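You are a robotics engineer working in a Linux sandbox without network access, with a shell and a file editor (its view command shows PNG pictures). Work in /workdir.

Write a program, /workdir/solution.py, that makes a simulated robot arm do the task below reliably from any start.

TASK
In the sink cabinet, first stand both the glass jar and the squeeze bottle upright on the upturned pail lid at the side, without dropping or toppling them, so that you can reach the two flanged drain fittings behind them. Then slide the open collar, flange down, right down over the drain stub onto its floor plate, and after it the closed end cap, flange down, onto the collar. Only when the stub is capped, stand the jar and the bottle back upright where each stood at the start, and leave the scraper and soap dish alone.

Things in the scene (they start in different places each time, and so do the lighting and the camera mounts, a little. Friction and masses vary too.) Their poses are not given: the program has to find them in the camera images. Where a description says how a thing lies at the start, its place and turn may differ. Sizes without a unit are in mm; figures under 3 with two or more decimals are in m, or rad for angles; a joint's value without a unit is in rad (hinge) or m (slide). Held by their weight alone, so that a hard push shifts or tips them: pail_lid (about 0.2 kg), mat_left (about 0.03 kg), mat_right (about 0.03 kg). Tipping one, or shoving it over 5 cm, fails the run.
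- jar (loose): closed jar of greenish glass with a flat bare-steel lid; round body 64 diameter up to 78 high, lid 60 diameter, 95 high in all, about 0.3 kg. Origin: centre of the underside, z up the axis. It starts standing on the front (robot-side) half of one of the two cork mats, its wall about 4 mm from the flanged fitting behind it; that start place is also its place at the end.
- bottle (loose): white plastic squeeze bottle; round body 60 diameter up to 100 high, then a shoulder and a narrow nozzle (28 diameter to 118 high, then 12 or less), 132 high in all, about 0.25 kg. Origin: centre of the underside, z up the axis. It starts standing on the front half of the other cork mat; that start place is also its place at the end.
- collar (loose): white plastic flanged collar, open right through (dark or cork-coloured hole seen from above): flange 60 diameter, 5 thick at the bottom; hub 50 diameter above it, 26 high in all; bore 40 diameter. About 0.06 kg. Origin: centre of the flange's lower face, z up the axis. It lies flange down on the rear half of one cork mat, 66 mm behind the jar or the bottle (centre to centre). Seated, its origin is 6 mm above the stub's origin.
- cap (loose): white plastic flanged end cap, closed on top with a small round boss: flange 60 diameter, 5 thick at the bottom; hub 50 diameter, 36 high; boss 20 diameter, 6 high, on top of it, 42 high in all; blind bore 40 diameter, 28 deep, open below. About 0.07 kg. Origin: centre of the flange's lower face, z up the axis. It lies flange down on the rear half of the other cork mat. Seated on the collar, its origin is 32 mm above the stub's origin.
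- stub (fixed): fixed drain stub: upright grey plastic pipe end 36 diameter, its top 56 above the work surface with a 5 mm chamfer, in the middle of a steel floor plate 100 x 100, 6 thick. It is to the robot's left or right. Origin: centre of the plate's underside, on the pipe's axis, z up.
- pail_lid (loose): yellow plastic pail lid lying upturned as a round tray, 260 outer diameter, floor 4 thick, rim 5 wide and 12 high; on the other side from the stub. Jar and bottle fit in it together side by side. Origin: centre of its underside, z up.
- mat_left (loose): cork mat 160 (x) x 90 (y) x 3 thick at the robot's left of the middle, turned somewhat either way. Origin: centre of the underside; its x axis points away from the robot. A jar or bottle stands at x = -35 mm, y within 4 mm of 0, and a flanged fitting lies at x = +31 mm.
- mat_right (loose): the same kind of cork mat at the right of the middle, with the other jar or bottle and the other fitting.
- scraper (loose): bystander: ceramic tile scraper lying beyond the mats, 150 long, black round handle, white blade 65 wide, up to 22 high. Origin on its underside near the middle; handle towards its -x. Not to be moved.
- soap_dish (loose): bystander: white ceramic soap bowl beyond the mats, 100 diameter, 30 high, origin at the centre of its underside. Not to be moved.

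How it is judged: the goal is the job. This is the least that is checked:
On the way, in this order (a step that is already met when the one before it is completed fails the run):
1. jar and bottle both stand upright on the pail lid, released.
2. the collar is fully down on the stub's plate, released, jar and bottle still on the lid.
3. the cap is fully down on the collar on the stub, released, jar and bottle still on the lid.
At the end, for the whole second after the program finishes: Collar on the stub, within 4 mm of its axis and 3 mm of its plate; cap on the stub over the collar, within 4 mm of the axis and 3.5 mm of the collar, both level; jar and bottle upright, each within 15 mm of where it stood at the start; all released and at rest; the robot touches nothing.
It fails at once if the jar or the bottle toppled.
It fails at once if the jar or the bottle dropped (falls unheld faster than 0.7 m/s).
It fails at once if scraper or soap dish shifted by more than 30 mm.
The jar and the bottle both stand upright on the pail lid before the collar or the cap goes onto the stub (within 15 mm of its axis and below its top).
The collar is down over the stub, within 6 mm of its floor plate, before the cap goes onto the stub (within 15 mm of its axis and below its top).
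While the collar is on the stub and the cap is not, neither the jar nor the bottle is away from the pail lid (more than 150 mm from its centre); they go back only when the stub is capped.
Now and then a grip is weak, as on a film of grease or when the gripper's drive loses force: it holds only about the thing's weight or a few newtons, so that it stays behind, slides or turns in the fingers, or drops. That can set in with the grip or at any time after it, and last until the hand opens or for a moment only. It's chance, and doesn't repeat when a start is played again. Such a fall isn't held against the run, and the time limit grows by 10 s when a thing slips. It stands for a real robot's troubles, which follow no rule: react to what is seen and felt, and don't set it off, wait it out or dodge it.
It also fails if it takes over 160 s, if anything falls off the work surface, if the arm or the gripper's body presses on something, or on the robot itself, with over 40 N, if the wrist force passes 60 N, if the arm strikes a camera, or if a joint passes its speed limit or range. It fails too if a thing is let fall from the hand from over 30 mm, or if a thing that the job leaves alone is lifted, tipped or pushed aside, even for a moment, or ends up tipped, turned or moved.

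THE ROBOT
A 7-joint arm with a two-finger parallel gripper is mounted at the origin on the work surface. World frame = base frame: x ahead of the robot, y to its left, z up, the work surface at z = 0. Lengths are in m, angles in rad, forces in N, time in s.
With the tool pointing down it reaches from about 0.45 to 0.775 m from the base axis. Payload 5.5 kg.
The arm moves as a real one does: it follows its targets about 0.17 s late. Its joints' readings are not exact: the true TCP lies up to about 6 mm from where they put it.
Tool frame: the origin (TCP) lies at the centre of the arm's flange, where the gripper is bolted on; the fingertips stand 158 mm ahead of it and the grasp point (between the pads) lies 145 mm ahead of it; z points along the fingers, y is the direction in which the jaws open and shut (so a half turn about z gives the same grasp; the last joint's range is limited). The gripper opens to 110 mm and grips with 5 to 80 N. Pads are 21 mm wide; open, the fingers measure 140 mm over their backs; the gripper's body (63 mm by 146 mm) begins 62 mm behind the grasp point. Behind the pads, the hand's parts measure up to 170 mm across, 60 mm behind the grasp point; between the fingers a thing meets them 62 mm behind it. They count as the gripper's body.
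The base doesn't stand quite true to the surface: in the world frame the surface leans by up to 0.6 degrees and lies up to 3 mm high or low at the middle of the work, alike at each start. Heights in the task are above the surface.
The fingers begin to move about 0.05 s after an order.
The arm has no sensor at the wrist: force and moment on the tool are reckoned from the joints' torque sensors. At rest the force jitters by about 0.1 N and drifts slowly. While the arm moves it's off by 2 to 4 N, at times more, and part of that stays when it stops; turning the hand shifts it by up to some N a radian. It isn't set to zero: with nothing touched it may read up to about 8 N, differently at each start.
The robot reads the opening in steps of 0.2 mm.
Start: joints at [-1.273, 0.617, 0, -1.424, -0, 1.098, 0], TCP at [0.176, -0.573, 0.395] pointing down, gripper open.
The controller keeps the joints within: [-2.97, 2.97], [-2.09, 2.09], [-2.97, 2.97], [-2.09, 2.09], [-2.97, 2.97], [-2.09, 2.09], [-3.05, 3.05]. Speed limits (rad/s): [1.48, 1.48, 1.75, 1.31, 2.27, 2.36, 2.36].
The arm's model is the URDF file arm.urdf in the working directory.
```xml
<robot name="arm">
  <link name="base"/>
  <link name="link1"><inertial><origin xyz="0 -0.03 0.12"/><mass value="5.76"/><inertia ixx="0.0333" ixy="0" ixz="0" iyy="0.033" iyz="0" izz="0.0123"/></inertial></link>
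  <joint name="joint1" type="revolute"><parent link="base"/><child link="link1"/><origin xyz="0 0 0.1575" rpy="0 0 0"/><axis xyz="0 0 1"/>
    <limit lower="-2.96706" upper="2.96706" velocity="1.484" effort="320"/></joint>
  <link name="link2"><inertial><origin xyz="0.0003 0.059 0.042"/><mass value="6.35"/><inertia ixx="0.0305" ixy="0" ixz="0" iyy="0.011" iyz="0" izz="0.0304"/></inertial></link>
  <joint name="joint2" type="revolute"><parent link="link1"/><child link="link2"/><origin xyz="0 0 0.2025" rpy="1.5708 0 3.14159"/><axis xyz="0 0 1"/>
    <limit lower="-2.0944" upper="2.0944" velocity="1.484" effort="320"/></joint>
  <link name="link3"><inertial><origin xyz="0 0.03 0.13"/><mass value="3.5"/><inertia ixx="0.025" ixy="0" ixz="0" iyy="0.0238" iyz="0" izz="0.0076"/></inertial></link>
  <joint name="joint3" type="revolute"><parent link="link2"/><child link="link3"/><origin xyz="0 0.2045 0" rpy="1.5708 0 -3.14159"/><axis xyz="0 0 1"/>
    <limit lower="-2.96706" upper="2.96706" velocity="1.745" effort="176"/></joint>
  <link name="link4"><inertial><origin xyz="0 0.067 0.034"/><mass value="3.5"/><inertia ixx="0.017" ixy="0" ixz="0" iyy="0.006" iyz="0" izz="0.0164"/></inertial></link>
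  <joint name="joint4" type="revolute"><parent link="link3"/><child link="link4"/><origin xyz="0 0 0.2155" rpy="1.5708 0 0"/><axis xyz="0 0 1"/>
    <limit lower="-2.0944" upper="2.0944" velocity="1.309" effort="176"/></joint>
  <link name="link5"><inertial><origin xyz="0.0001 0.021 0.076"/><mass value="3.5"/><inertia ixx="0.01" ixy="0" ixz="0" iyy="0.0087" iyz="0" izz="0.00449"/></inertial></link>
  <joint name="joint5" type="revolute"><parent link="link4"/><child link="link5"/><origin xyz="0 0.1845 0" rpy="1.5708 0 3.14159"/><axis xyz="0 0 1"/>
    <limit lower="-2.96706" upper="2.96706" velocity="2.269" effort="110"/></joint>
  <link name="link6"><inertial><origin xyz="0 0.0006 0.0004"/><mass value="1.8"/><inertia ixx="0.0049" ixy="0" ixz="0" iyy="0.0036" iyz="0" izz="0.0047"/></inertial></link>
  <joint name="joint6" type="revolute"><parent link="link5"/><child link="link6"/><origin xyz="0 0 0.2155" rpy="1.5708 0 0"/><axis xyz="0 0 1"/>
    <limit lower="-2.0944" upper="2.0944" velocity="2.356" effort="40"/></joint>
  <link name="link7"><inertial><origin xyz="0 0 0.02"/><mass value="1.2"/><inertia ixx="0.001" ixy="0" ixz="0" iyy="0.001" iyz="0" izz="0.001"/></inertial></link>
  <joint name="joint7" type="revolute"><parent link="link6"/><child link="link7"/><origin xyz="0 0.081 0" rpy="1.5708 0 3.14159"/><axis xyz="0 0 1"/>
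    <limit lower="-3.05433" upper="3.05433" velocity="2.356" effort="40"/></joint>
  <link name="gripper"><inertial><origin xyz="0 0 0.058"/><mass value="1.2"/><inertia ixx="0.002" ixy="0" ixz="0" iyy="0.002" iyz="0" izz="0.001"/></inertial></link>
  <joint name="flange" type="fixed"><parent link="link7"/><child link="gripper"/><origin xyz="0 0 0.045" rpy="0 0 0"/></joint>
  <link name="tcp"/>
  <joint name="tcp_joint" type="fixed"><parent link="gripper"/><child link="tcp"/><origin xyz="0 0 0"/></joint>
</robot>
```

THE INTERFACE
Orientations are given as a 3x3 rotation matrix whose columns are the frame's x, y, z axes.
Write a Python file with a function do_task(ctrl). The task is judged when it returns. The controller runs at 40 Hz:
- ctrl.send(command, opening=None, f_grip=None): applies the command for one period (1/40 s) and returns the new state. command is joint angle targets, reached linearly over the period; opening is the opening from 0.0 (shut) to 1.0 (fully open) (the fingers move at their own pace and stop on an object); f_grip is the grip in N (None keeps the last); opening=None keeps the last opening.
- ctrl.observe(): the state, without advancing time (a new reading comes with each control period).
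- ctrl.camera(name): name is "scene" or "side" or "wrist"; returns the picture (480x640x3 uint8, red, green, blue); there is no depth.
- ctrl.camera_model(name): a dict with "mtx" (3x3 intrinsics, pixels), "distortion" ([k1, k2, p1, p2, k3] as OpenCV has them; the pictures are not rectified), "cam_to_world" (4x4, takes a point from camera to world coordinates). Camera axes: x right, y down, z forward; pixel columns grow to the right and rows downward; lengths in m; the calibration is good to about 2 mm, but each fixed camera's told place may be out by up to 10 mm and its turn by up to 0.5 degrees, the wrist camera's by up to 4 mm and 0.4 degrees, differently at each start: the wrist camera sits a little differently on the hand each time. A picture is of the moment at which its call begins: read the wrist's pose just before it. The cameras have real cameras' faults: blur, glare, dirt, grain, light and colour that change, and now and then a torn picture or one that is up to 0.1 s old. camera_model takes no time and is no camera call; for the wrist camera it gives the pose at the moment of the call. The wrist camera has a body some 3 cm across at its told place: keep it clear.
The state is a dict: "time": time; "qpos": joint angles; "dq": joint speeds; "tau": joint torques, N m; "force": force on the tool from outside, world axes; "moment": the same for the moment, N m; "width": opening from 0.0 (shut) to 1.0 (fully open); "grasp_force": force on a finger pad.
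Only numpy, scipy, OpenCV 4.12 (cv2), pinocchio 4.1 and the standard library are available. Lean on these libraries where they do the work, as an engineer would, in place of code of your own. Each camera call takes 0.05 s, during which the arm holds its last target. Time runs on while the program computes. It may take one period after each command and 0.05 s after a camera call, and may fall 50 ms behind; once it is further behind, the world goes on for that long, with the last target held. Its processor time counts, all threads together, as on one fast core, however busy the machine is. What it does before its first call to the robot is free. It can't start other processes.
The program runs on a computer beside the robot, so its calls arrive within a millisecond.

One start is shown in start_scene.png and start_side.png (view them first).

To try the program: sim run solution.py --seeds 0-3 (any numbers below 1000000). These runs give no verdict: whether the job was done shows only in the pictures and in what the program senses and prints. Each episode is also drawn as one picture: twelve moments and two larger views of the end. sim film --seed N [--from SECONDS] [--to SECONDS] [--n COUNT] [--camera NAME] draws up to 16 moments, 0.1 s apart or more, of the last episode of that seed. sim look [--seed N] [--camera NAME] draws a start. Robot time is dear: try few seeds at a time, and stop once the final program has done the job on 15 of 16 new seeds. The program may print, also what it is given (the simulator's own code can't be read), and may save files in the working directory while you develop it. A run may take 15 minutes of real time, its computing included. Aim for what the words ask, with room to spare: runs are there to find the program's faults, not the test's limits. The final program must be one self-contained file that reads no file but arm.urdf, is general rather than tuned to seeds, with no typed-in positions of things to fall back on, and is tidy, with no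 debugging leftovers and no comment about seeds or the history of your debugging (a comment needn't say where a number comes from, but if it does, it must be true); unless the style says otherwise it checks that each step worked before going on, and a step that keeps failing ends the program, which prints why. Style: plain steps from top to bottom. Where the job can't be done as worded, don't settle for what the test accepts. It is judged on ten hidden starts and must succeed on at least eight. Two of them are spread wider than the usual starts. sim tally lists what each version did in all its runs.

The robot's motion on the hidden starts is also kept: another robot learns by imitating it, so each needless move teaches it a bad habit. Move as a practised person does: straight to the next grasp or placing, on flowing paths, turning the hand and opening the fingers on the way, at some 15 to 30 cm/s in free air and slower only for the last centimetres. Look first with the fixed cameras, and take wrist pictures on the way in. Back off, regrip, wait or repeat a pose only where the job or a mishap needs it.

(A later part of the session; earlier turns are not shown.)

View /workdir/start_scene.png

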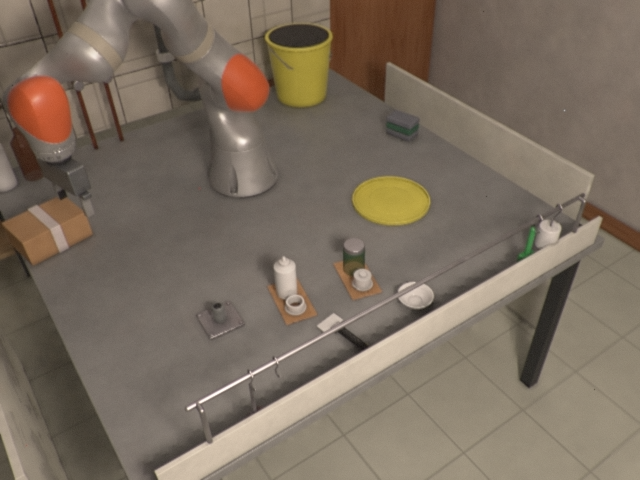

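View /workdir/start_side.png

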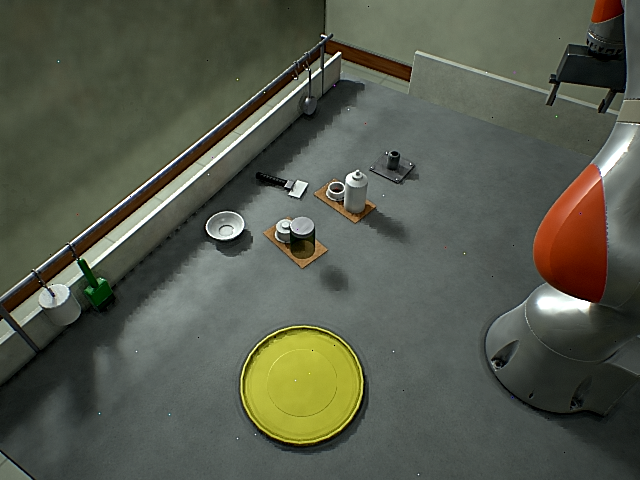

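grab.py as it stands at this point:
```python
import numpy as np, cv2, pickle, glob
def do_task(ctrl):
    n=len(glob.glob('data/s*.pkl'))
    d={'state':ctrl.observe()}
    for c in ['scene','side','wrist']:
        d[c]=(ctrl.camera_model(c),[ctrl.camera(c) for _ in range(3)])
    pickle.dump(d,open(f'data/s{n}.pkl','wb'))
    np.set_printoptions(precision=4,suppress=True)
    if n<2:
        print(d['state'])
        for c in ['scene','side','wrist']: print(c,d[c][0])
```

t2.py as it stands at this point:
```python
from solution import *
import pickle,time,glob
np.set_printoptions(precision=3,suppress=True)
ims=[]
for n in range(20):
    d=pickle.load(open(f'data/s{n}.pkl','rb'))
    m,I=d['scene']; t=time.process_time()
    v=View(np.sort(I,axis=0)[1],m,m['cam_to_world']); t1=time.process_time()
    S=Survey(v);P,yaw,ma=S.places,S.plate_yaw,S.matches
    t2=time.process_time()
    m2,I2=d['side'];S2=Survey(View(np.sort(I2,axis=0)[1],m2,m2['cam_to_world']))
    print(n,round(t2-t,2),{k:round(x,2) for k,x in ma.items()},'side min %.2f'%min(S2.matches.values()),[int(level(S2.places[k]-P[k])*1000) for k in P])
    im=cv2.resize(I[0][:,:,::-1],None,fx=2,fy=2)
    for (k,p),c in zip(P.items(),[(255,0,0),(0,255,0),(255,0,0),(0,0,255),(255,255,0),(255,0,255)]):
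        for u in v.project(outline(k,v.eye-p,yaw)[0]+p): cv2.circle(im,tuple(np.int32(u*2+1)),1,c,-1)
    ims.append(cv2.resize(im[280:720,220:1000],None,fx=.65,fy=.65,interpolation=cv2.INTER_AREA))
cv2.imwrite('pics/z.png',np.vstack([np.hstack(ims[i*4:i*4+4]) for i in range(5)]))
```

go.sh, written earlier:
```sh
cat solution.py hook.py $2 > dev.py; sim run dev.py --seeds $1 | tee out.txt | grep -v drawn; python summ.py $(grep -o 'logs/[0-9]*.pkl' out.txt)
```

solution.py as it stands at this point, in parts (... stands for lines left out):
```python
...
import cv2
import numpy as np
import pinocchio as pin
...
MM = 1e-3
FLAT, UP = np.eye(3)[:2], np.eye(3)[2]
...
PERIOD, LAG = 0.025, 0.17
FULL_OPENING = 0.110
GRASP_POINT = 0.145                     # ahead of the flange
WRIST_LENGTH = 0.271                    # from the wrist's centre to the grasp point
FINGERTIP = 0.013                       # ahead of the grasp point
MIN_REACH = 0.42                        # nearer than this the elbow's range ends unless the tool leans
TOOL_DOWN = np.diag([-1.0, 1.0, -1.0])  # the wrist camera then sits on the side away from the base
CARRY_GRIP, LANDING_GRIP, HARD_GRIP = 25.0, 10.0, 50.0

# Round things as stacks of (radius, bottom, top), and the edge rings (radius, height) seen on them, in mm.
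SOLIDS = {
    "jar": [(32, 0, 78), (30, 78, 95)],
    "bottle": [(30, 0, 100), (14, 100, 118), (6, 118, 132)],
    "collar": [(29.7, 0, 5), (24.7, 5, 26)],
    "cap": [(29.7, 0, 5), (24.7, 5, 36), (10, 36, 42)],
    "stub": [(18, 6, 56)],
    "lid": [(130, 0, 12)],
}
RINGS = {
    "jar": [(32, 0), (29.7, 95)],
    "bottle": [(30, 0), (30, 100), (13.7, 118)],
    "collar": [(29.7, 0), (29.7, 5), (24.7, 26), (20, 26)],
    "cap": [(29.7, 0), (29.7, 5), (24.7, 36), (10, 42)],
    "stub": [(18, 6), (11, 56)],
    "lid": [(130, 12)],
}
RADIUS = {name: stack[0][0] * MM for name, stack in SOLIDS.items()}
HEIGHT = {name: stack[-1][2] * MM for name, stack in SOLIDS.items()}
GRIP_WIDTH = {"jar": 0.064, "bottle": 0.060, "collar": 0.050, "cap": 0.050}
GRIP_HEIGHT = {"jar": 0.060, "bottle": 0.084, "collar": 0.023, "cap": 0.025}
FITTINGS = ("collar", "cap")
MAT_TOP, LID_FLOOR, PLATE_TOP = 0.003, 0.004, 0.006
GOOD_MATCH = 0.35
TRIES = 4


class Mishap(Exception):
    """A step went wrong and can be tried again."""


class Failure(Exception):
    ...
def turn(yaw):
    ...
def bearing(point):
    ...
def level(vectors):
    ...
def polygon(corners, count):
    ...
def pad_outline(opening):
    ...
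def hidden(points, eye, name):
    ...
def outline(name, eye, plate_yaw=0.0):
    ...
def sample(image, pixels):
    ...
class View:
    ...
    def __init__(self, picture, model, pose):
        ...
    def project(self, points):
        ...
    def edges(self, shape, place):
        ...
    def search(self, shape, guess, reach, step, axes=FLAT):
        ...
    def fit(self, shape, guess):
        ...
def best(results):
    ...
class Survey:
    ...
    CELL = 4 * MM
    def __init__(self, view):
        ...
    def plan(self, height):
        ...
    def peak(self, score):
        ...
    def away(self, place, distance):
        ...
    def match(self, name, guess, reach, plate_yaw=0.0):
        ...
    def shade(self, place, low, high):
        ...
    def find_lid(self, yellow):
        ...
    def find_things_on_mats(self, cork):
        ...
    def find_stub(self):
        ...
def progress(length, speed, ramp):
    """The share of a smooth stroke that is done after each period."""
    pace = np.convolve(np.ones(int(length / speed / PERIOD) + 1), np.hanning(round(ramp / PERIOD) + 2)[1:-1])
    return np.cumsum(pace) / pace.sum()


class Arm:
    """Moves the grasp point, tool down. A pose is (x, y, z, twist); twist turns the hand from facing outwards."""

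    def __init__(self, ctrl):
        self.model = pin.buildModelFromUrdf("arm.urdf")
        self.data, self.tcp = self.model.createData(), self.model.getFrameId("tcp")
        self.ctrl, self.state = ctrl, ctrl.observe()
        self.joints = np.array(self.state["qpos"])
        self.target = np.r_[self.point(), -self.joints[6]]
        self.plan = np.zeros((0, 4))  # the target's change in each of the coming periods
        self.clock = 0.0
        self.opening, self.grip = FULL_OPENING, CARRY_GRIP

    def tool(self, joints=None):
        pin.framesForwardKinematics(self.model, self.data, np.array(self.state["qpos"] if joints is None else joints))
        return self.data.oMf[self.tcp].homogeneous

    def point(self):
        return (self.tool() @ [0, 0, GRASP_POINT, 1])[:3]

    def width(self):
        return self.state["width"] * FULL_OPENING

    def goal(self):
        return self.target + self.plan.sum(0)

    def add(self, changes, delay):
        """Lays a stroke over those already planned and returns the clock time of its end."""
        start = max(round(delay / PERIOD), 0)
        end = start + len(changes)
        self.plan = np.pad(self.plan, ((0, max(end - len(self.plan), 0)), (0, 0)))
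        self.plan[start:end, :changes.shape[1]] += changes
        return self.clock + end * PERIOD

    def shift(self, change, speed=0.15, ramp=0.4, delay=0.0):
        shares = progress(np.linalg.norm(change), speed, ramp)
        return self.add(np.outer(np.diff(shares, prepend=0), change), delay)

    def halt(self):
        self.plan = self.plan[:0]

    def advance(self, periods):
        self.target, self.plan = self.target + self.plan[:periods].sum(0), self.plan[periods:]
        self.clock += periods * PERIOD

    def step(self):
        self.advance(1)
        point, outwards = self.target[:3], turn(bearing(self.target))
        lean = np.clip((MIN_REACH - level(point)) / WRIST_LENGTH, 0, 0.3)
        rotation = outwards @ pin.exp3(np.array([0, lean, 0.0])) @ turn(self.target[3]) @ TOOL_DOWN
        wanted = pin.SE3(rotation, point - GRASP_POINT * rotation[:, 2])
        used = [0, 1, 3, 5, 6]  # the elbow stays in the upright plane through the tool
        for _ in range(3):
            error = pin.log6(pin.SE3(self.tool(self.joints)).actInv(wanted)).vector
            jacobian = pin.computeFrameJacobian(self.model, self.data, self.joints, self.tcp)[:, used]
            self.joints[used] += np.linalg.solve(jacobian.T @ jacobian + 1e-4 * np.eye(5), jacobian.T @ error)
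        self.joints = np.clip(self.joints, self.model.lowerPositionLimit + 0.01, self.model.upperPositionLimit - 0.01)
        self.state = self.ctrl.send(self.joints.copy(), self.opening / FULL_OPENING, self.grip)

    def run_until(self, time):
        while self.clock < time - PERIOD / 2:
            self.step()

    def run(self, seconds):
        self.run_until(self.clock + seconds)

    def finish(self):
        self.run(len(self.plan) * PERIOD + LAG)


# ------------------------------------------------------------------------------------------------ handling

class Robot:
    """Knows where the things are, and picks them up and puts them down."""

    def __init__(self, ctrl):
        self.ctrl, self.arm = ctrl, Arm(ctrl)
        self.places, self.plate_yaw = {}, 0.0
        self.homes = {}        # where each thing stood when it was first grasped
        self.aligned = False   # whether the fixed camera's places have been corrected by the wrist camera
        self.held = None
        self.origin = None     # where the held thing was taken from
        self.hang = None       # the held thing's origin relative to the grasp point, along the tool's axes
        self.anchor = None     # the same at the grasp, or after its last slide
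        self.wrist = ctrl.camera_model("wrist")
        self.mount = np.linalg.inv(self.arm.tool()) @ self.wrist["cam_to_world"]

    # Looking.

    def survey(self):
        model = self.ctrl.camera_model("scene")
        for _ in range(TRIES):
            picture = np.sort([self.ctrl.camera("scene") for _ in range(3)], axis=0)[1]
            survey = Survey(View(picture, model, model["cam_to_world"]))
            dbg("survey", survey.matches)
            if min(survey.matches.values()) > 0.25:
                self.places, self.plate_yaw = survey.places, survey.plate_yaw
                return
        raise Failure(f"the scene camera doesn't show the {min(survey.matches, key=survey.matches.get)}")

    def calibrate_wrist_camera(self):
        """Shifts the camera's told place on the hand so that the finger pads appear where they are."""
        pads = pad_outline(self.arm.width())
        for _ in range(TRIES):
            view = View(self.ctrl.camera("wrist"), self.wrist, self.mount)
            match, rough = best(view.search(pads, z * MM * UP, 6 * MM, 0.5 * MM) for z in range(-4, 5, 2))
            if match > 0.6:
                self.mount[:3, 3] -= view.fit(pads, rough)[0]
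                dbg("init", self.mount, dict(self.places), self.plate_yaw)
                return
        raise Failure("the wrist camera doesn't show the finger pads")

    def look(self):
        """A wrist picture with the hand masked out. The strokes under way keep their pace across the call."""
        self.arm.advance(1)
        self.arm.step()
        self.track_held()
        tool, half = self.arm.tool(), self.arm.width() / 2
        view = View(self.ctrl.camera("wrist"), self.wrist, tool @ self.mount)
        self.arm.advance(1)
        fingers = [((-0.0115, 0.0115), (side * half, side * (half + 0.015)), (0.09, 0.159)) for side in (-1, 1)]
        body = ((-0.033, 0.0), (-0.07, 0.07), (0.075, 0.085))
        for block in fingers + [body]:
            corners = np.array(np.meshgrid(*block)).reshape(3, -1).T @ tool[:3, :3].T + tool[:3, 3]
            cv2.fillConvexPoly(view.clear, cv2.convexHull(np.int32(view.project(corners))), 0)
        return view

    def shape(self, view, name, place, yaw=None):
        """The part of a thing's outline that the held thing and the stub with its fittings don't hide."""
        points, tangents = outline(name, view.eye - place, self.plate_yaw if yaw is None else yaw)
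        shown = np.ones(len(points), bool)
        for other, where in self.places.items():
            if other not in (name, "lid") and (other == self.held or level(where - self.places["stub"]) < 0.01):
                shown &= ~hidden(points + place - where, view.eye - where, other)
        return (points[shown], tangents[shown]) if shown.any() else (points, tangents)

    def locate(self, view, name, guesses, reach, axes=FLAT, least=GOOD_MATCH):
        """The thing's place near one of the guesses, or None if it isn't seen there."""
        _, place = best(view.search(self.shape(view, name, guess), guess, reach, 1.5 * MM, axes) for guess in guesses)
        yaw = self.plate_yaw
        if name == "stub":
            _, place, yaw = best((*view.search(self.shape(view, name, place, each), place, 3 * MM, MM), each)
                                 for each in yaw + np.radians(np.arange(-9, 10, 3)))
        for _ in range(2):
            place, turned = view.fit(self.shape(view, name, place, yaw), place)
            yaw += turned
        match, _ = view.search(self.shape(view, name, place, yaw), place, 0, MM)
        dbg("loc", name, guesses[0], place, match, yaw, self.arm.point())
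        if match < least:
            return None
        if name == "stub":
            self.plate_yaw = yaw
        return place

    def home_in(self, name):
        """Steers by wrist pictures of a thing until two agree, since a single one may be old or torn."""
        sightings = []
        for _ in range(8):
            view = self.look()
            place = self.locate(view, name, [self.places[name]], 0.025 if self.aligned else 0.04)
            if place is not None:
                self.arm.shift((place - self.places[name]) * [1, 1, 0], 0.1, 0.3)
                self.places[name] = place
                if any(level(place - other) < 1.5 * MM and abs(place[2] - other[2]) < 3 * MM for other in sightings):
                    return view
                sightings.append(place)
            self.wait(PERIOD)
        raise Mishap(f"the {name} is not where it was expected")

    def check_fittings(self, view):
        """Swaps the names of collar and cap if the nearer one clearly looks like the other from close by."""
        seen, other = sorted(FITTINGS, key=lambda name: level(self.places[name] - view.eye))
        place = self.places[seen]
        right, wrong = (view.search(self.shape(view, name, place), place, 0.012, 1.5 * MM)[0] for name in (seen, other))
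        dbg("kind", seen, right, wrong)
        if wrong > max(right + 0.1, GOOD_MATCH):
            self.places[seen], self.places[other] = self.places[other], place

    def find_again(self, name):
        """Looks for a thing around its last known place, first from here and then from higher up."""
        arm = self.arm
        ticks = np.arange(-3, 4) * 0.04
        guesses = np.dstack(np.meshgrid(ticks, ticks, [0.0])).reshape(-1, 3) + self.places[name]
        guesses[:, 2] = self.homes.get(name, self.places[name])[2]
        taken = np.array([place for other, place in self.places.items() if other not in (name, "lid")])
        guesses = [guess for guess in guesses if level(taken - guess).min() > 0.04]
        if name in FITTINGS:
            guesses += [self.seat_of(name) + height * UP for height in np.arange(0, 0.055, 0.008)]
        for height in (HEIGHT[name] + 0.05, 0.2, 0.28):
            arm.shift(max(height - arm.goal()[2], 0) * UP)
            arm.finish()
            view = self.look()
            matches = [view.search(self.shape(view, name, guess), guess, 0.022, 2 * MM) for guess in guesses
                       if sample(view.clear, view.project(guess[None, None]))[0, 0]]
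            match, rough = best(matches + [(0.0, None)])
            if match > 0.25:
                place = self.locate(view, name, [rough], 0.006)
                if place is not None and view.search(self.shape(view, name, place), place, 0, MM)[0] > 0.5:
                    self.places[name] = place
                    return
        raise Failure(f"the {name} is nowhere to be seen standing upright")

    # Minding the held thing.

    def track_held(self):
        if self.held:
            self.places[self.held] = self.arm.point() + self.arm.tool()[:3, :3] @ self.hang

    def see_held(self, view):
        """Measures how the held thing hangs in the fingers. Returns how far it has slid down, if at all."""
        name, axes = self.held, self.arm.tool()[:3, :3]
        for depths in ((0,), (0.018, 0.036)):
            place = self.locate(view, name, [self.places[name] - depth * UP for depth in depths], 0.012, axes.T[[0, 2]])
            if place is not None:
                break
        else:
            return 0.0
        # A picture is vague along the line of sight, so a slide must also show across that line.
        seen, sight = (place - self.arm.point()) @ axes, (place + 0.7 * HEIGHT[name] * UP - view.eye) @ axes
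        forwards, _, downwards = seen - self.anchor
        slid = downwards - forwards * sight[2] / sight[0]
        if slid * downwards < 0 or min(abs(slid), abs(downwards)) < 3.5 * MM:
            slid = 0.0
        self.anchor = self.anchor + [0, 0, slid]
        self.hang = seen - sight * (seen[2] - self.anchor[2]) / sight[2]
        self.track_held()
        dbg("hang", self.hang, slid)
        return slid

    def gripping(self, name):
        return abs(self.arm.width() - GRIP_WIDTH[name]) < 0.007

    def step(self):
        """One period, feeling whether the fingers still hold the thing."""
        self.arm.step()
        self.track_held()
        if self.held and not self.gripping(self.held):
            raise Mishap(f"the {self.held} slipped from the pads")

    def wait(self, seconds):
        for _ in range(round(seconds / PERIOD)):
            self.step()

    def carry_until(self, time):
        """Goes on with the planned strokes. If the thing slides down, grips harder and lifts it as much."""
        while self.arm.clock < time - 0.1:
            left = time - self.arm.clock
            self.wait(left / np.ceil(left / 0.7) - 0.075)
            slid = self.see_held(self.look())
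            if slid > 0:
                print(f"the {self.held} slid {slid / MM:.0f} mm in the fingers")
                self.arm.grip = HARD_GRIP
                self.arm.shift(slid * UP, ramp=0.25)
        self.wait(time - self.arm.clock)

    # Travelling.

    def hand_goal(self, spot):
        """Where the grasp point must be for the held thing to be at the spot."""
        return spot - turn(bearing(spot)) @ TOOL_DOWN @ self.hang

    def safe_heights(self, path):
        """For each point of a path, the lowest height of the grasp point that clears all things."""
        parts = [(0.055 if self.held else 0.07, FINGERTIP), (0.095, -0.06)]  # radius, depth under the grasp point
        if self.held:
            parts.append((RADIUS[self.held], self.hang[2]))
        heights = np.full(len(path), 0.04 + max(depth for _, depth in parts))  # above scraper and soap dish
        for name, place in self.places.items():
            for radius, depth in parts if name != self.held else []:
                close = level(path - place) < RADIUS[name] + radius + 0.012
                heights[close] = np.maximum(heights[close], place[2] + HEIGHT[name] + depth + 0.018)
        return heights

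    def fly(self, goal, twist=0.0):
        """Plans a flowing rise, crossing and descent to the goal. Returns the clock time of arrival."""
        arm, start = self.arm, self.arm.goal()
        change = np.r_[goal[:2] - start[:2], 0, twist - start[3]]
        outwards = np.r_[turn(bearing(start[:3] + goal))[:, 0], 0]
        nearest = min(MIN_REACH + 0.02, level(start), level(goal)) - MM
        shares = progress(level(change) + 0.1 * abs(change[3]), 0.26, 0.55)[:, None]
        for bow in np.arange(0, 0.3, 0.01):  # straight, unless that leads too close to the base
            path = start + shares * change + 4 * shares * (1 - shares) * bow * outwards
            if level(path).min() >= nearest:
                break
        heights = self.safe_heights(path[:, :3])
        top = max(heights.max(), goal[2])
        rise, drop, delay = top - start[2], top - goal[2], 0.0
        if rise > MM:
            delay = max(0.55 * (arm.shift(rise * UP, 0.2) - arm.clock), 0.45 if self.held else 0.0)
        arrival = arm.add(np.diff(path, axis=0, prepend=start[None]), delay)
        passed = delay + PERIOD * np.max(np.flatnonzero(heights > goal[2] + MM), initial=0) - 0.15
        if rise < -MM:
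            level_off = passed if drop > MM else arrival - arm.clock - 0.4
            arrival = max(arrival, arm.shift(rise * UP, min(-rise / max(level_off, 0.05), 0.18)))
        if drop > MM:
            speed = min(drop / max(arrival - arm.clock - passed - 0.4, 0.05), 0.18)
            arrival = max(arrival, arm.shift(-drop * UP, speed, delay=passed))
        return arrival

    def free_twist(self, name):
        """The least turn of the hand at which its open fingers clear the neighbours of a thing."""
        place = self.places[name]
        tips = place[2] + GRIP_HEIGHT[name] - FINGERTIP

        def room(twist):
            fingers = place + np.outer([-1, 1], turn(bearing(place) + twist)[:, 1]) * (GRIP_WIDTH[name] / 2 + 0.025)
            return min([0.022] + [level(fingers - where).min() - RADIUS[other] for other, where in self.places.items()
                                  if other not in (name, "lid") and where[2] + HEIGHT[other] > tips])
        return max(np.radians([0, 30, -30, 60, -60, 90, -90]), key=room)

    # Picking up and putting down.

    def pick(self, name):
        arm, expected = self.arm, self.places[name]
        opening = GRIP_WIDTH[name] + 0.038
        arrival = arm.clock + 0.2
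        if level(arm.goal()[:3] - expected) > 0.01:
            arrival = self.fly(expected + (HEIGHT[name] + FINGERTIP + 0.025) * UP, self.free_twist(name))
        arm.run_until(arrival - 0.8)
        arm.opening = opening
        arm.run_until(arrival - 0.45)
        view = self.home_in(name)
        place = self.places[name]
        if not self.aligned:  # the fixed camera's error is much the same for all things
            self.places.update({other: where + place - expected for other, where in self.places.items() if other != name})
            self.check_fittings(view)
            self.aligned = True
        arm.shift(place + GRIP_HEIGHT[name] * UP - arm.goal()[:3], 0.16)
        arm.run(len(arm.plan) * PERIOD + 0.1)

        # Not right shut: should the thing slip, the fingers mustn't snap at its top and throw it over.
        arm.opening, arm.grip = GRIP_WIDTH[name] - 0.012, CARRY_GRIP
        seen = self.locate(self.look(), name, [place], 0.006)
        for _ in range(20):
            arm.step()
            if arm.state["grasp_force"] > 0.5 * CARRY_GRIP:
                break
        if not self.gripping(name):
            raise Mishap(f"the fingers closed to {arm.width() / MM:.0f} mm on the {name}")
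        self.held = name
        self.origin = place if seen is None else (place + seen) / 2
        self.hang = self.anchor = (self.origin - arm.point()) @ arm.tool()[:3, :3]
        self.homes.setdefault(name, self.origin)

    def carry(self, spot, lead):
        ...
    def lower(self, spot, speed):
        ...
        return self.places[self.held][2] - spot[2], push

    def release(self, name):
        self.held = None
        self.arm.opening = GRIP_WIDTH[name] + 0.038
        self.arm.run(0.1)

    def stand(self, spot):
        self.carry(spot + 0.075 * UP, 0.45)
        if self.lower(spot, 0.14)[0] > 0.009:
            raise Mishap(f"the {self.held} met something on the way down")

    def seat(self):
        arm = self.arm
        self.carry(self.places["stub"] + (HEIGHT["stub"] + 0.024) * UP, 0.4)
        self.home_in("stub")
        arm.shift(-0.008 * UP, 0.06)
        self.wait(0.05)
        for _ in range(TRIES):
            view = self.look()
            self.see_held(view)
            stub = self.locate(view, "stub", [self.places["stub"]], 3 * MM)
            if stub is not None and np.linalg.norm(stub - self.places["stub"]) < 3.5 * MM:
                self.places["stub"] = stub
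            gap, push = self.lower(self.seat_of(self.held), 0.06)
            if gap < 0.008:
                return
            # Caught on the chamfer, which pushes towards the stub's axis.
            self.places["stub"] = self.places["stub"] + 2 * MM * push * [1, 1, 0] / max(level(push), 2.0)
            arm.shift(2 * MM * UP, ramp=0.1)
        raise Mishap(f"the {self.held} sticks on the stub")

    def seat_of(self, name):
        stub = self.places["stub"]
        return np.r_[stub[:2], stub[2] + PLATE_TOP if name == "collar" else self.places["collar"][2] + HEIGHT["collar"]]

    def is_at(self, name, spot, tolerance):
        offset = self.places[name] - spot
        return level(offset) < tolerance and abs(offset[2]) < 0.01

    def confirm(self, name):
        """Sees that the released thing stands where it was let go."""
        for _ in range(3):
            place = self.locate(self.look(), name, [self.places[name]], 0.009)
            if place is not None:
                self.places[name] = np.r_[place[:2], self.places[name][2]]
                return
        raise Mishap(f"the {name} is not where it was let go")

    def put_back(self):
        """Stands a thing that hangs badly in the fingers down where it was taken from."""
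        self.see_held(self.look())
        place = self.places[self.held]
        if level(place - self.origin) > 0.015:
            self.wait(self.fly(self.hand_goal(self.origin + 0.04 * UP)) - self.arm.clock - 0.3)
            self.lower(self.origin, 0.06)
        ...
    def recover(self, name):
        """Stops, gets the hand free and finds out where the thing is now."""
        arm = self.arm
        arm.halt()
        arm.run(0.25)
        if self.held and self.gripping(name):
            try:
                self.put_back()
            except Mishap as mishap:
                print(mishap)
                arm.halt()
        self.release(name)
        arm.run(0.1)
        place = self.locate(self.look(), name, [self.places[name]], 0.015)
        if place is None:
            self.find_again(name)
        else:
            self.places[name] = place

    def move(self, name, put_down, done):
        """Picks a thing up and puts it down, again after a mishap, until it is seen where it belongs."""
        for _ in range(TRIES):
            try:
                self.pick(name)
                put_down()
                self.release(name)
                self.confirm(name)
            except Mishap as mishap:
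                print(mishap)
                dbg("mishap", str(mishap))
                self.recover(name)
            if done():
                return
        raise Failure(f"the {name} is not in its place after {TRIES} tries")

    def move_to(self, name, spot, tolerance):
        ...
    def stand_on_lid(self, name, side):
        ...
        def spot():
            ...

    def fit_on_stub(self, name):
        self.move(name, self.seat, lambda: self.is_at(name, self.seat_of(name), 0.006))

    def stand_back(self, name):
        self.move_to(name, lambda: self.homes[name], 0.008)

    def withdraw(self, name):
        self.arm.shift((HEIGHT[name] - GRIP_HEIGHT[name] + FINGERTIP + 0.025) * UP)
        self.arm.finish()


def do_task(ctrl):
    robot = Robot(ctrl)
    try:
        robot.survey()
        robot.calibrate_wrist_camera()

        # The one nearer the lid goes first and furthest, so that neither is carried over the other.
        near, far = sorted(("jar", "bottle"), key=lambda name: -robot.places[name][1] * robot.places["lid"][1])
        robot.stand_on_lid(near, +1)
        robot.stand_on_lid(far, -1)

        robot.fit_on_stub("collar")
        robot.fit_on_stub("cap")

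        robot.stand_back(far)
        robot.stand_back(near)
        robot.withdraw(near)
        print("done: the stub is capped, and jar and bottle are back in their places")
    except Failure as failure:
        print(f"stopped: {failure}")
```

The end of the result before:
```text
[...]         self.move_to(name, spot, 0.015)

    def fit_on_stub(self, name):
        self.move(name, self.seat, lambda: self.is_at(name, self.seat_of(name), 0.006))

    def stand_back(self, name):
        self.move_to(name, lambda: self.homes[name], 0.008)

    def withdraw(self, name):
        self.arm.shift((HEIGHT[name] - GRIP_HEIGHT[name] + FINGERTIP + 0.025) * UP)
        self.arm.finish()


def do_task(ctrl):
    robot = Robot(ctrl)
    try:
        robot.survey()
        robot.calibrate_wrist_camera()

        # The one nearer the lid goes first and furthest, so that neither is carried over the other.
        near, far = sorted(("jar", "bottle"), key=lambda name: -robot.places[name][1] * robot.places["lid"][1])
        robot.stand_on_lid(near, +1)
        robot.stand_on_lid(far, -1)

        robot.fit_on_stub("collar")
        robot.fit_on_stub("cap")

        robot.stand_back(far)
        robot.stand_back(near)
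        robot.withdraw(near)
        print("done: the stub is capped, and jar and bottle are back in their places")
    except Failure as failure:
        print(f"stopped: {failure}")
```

```bash
cd /workdir; python - <<'E'
exec(open('ed.py').read())
between("        taken = np.array(","    # Minding",'''        taken = np.array([place for other, place in self.places.items() if other not in (name, "lid")])
        on_stub = self.seat_of(name) + np.arange(0, 0.055, 0.008)[:, None] * UP if name in FITTINGS else []
        for height in (HEIGHT[name] + 0.05, 0.2, 0.28):
            arm.shift(max(height - arm.goal()[2], 0) * UP)
            arm.finish()
            view = self.look()
            matches = [view.search(self.shape(view, name, guess), guess, 0.022, 2 * MM) for guess in guesses]
            matches = [each for each in matches if level(taken - each[1]).min() > 0.045]
            matches += [view.search(self.shape(view, name, guess), guess, 0.008, 2 * MM) for guess in on_stub]
            place = self.locate(view, name, [best(matches)[1]], 0.006, least=SURE_MATCH)
            if place is not None:
                self.places[name] = place
                return
        raise Failure(f"the {name} is nowhere to be seen standing upright")

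''')
rep("GOOD_MATCH = 0.35\n","GOOD_MATCH, SURE_MATCH = 0.35, 0.5\n")
rep("[self.places[name]], 0.015)","[self.places[name]], 0.015, least=SURE_MATCH)")
between("    def free_twist","    # Picking up",'''    def free_twist(self, name):
        """The least turn of the hand at which its fingers, body and camera clear the neighbours of a thing."""
        grasp = self.places[name] + GRIP_HEIGHT[name] * UP
        finger = OPENING[name] / 2 + 0.007
        parts = [((0, side * finger, -FINGERTIP), 0.013) for side in (-1, 1)]  # lowest point and radius
        parts += [((0, side * 0.055, 0.055), 0.037) for side in (-1, 1)] + [((0.08, 0, 0.1), 0.02)]

        def room(twist):
            gaps = [0.01]
            for offset, radius in parts:
                part = grasp + turn(bearing(grasp) + twist) @ offset
                gaps += [level(part - where) - radius - RADIUS[other] for other, where in self.places.items()
                         if other not in (name, "lid") and where[2] + HEIGHT[other] > part[2]]
            return min(gaps)
        return max(np.radians([0, 30, -30, 60, -60, 90, -90]), key=room)

''')
rep("        opening = GRIP_WIDTH[name] + 0.038\n","")
rep("arm.opening = opening\n","arm.opening = OPENING[name]\n")
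rep("self.arm.opening = GRIP_WIDTH[name] + 0.038","self.arm.opening = OPENING[name]")
rep('GRIP_HEIGHT = {','OPENING = {"jar": 0.100, "bottle": 0.100, "collar": 0.082, "cap": 0.082}\nGRIP_HEIGHT = {')
rep("            self.places.update({other: where + place - expected for other, where in self.places.items() if other != name})\n",
"            for other in self.places.keys() - {name}:\n                self.places[other] = self.places[other] + place - expected\n")
between("    def stand(self","    def confirm",'''    def stand(self, spot):
        """Carries the jar or the bottle, high enough to fall clear of the fingers, and stands it on the spot."""
        self.carry(spot + 0.075 * UP, 0.45)
        gap, _ = self.lower(spot, 0.14)
        if gap > 0.009:
            raise Mishap(f"the {self.held} met something on the way down")

    def seat(self):
        """Carries a fitting to the stub and slides it right down."""
        self.carry(self.places["stub"] + (HEIGHT["stub"] + 0.024) * UP, 0.4)
        self.home_in("stub")
        self.arm.shift(-0.008 * UP, 0.06)
        self.wait(0.05)
        view = self.look()
        self.see_held(view)
        stub = self.locate(view, "stub", [self.places["stub"]], 3 * MM)
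        if stub is not None and np.linalg.norm(stub - self.places["stub"]) < 3.5 * MM:
            self.places["stub"] = (self.places["stub"] + stub) / 2
        for _ in range(TRIES):
            gap, push = self.lower(self.seat_of(self.held), 0.06)
            if gap < 0.008:
                return
            print(f"the {self.held} caught on the stub's chamfer, giving way")
            self.places["stub"] = self.places["stub"] + 2 * MM * push * [1, 1, 0] / max(level(push), 2.0)
            self.arm.shift(2 * MM * UP, ramp=0.1)
            self.wait(0.1)
        raise Mishap(f"the {self.held} sticks on the stub")

    def seat_of(self, name):
        stub, collar = self.places["stub"], self.places["collar"]
        return np.r_[stub[:2], stub[2] + PLATE_TOP if name == "collar" else collar[2] + HEIGHT["collar"]]

    def spot(self, name, destination):
        """Where a thing's origin belongs at a destination, and how near it must be."""
        if destination == "stub":
            return self.seat_of(name), 0.006
        if destination == "home":
            return self.homes[name], 0.008
        lid = self.places["lid"]
        from_mats = np.sign(lid[1]) * turn(bearing(lid))[:, 1]
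        side = {"far half of the lid": 1, "near half of the lid": -1}[destination]
        return lid + side * 0.063 * from_mats + LID_FLOOR * UP, 0.015

''')
between("    def move(self","    def withdraw",'''    def move(self, name, destination):
        """Picks a thing up and puts it down, again after a mishap, until it is seen where it belongs."""
        for _ in range(TRIES):
            try:
                self.pick(name)
                if destination == "stub":
                    self.seat()
                else:
                    self.stand(self.spot(name, destination)[0])
                self.release(name)
                self.confirm(name)
            except Mishap as mishap:
                print(mishap)
                dbg("mishap", str(mishap))
                self.recover(name)
            spot, tolerance = self.spot(name, destination)
            miss = self.places[name] - spot
            if level(miss) < tolerance and abs(miss[2]) < 0.01:
                return
        raise Failure(f"the {name} is not in its place ({destination}) after {TRIES} tries")

''')
between("        robot.stand_on_lid(near","        robot.withdraw",'''        robot.move(near, "far half of the lid")
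        robot.move(far, "near half of the lid")

        robot.move("collar", "stub")
        robot.move("cap", "stub")

        robot.move(far, "home")
        robot.move(near, "home")
''')
rep('''    def withdraw(self, name):
''','''    def withdraw(self, name):
        """Lifts the fingers clear of the thing just put down."""
''')
rep('''    def pick(self, name):
''','''    def pick(self, name):
        """Goes to a thing, finding its exact place on the way in, and grips it from above."""
''')
rep('''    def survey(self):
''','''    def survey(self):
        """Finds all things roughly; the median of three pictures is free of grain and tears."""
''')
rep("seen on them, in mm.","seen on them, in mm.\n# Faceted and bevelled edges look a few tenths of a mm smaller than their stated sizes.")
save()
E
cat > inj2.py <<'E'


# test harness: aims 4 mm off the stub
_seat = Robot.seat; _lower = Robot.lower
def _s(self): self._bias = True; _seat(self)
def _l(self, spot, speed):
    if getattr(self, "_bias", False):
        self._bias = False
        self.places["stub"] = self.places["stub"] + turn(bearing(spot)) @ ([0.004, 0, 0] if self.held == "collar" else [-0.002, 0.0035, 0])
        spot = self.seat_of(self.held)
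    return _lower(self, spot, speed)
Robot.seat = _s; Robot.lower = _l
E
cat inj.py inj2.py > inj3.py; echo "{2:(0,0.6),6:(0.0,0.7)}" > faults.txt; bash go.sh 11-11 inj3.py;  echo "{3:(1.0,0.25),5:(1.25,0.25)}" > faults.txt; bash go.sh 19-19 inj3.py
```

```bash
cd /workdir; for s in $(seq 20 59); do sim run grab.py --seeds $s-$s >/dev/null; done; cat > t2.py <<'E'
import solution as SS
from solution import *
import pickle,time,glob
np.set_printoptions(precision=3,suppress=True)
ims=[]
for n in range(20,60):
    d=pickle.load(open(f'data/s{n}.pkl','rb'))
    m,I=d['scene']
    v=View(np.sort(I,axis=0)[1],m,m['cam_to_world'])
    S=Survey(v);P,yaw,ma=S.places,S.plate_yaw,S.matches
    M=pin.buildModelFromUrdf('arm.urdf');D=M.createData();pin.framesForwardKinematics(M,D,d['state']['qpos']);T=D.oMf[M.getFrameId('tcp')].homogeneous
    w=View(d['wrist'][1][0],d['wrist'][0],np.linalg.inv(T)@d['wrist'][0]['cam_to_world']);pads=pad_outline(.11)
    pm=best(w.search(pads, z * MM * UP, 6 * MM, 0.5 * MM) for z in range(-4, 5, 2))[0]
    print(n,'min %.2f'%min(ma.values()),min(ma,key=ma.get),'pads %.2f'%pm,'kind %.2f'%(S.shade(P['cap'],.018,.034)-S.shade(P['collar'],.018,.034)),'r',np.array([level(p) for p in P.values()]))
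    im=cv2.resize(I[0][:,:,::-1],None,fx=2,fy=2)
    for (k,p),c in zip(P.items(),[(255,0,0),(0,255,0),(255,0,0),(0,0,255),(255,255,0),(255,0,255)]):
        for u in v.project(outline(k,v.eye-p,yaw)[0][::2]+p): cv2.circle(im,tuple(np.int32(u*2+1)),1,c,-1)
    ims.append(cv2.resize(im[280:720,220:1000],None,fx=.52,fy=.52,interpolation=cv2.INTER_AREA))
cv2.imwrite('pics/z.png',np.vstack([np.hstack(ims[i*5:i*5+5]) for i in range(8)]))
E
python t2.py
```

View /workdir/pics/z.png

```text
seed 11: ran (53.3 s, 0.12 s of it while the program computed)
  peaks (forces smoothed over 0.04 s; joint_speed as a share of its limit): {'wrist_N': 18.83, 'joint_speed': 0.67}
  printed:
    the grip on the bottle is too weak to lift it
    the cap caught on the stub's chamfer, giving way
    the grip on the bottle is too weak to lift it
    done: the stub is capped, and jar and bottle are back in their places
    logs/27434.pkl
1 run
== logs/27434.pkl 51.9 s
 match min/med {'jar': '0.72/0.87', 'bottle': '0.72/0.83', 'collar': '0.62/0.75', 'stub': '0.73/0.79', 'cap': '0.00/0.76'} [('collar', 0.9, 0.69)] survey 0.50
 touch 0.1,1.9/25N 0.0,4.5/10N 0.1,3.7/22N 0.9,-0.8/9N 0.1,20.5/6N 0.2,0.9/8N 0.1,0.0/24N 0.1,0.9/14N
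 MISHAP 12.62 the grip on the bottle is too weak to lift it
 MISHAP 38.08 the grip on the bottle is too weak to lift it
 weak 3 12.53-37.98 min 0.0
 overruns []
seed 19: stopped at 39.23 s: the force at the wrist passed 60 N (39.23 s, 0.15 s of it while the program computed)
  peaks (forces smoothed over 0.04 s; joint_speed as a share of its limit): {'wrist_N': 68.54, 'joint_speed': 0.39}
  printed:
    the collar slid 59 mm in the fingers
    the collar slipped from the pads
    the collar caught on the stub's chamfer, giving way
    the collar caught on the stub's chamfer, giving way
    the collar caught on the stub's chamfer, giving way
    the collar caught on the stub's chamfer, giving way
    the collar sticks on the stub
    the collar slid 72 mm in the fingers
    the collar slipped from the pads
    the grip on the collar is too weak to lift it
1 run
```

```text
20 min 0.53 bottle pads 0.94 kind 0.36 r [0.566 0.643 0.634 0.705 0.699 0.522]
21 min 0.40 cap pads 0.94 kind -0.05 r [0.62  0.578 0.58  0.655 0.661 0.623]
22 min 0.49 bottle pads 0.94 kind 0.59 r [0.625 0.525 0.487 0.582 0.555 0.556]
23 min 0.52 bottle pads 0.95 kind 0.38 r [0.618 0.506 0.528 0.575 0.59  0.55 ]
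24 min 0.46 collar pads 0.94 kind 0.29 r [0.648 0.469 0.639 0.525 0.706 0.505]
25 min 0.60 bottle pads 0.95 kind 0.14 r [0.588 0.529 0.555 0.626 0.604 0.58 ]
26 min 0.66 bottle pads 0.88 kind 0.24 r [0.619 0.558 0.622 0.684 0.621 0.658]
27 min 0.49 bottle pads 0.94 kind 0.34 r [0.55  0.622 0.587 0.651 0.674 0.53 ]
28 min 0.40 bottle pads 0.83 kind 0.27 r [0.546 0.473 0.431 0.538 0.495 0.608]
29 min 0.43 collar pads 0.80 kind -0.00 r [0.575 0.528 0.534 0.595 0.599 0.727]
30 min 0.64 bottle pads 0.93 kind 0.28 r [0.557 0.63  0.66  0.696 0.728 0.71 ]
31 min 0.54 bottle pads 0.89 kind 0.30 r [0.536 0.508 0.454 0.521 0.573 0.508]
32 min 0.49 bottle pads 0.93 kind 0.29 r [0.6   0.536 0.512 0.573 0.601 0.61 ]
33 min 0.43 jar pads 0.94 kind 0.32 r [0.574 0.448 0.451 0.514 0.492 0.477]
34 min 0.52 bottle pads 0.94 kind 0.38 r [0.506 0.523 0.5   0.565 0.584 0.641]
35 min 0.46 bottle pads 0.90 kind 0.15 r [0.567 0.588 0.429 0.652 0.496 0.508]
36 min 0.56 bottle pads 0.91 kind 0.23 r [0.611 0.524 0.504 0.583 0.565 0.524]
37 min 0.48 bottle pads 0.93 kind 0.61 r [0.495 0.551 0.561 0.624 0.626 0.459]
38 min 0.49 stub pads 0.94 kind 0.10 r [0.447 0.438 0.513 0.499 0.574 0.569]
39 min 0.53 stub pads 0.89 kind 0.24 r [0.502 0.494 0.456 0.556 0.521 0.611]
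40 min 0.50 bottle pads 0.95 kind 0.41 r [0.575 0.532 0.615 0.592 0.662 0.596]
41 min 0.50 stub pads 0.94 kind 0.27 r [0.562 0.534 0.532 0.594 0.599 0.553]
42 min 0.62 bottle pads 0.91 kind 0.09 r [0.503 0.548 0.494 0.563 0.617 0.595]
43 min 0.57 bottle pads 0.95 kind 0.22 r [0.52  0.438 0.433 0.499 0.499 0.482]
44 min 0.03 lid pads 0.95 kind 0.00 r [0.678 0.622 0.745 0.783 0.645 0.682]
45 min 0.53 bottle pads 0.90 kind 0.64 r [0.546 0.597 0.573 0.642 0.659 0.527]
46 min 0.51 bottle pads 0.87 kind 0.24 r [0.625 0.555 0.577 0.619 0.646 0.566]
47 min 0.40 jar pads 0.93 kind 0.56 r [0.614 0.508 0.607 0.658 0.574 0.62 ]
48 min 0.54 jar pads 0.94 kind 0.25 r [0.578 0.509 0.486 0.553 0.572 0.639]
49 min 0.45 bottle pads 0.91 kind 0.42 r [0.584 0.61  0.641 0.673 0.707 0.678]
50 min 0.45 bottle pads 0.82 kind 0.25 r [0.596 0.469 0.538 0.532 0.6   0.557]
51 min 0.37 bottle pads 0.91 kind 0.27 r [0.508 0.535 0.49  0.596 0.557 0.525]
52 min 0.38 jar pads 0.95 kind 0.41 r [0.533 0.563 0.545 0.613 0.619 0.621]
53 min 0.59 stub pads 0.91 kind 0.23 r [0.59  0.426 0.478 0.537 0.488 0.702]
54 min 0.40 bottle pads 0.94 kind 0.25 r [0.69  0.491 0.497 0.556 0.562 0.531]
55 min 0.50 bottle pads 0.92 kind 0.15 r [0.551 0.439 0.491 0.498 0.544 0.448]
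56 min 0.53 stub pads 0.93 kind 0.21 r [0.56  0.558 0.579 0.621 0.647 0.671]
57 min 0.44 bottle pads 0.86 kind 0.17 r [0.624 0.507 0.484 0.57  0.549 0.542]
58 min 0.55 jar pads 0.92 kind 0.22 r [0.56  0.624 0.62  0.677 0.685 0.472]
59 min 0.45 bottle pads 0.95 kind 0.20 r [0.528 0.53  0.459 0.523 0.584 0.591]
```

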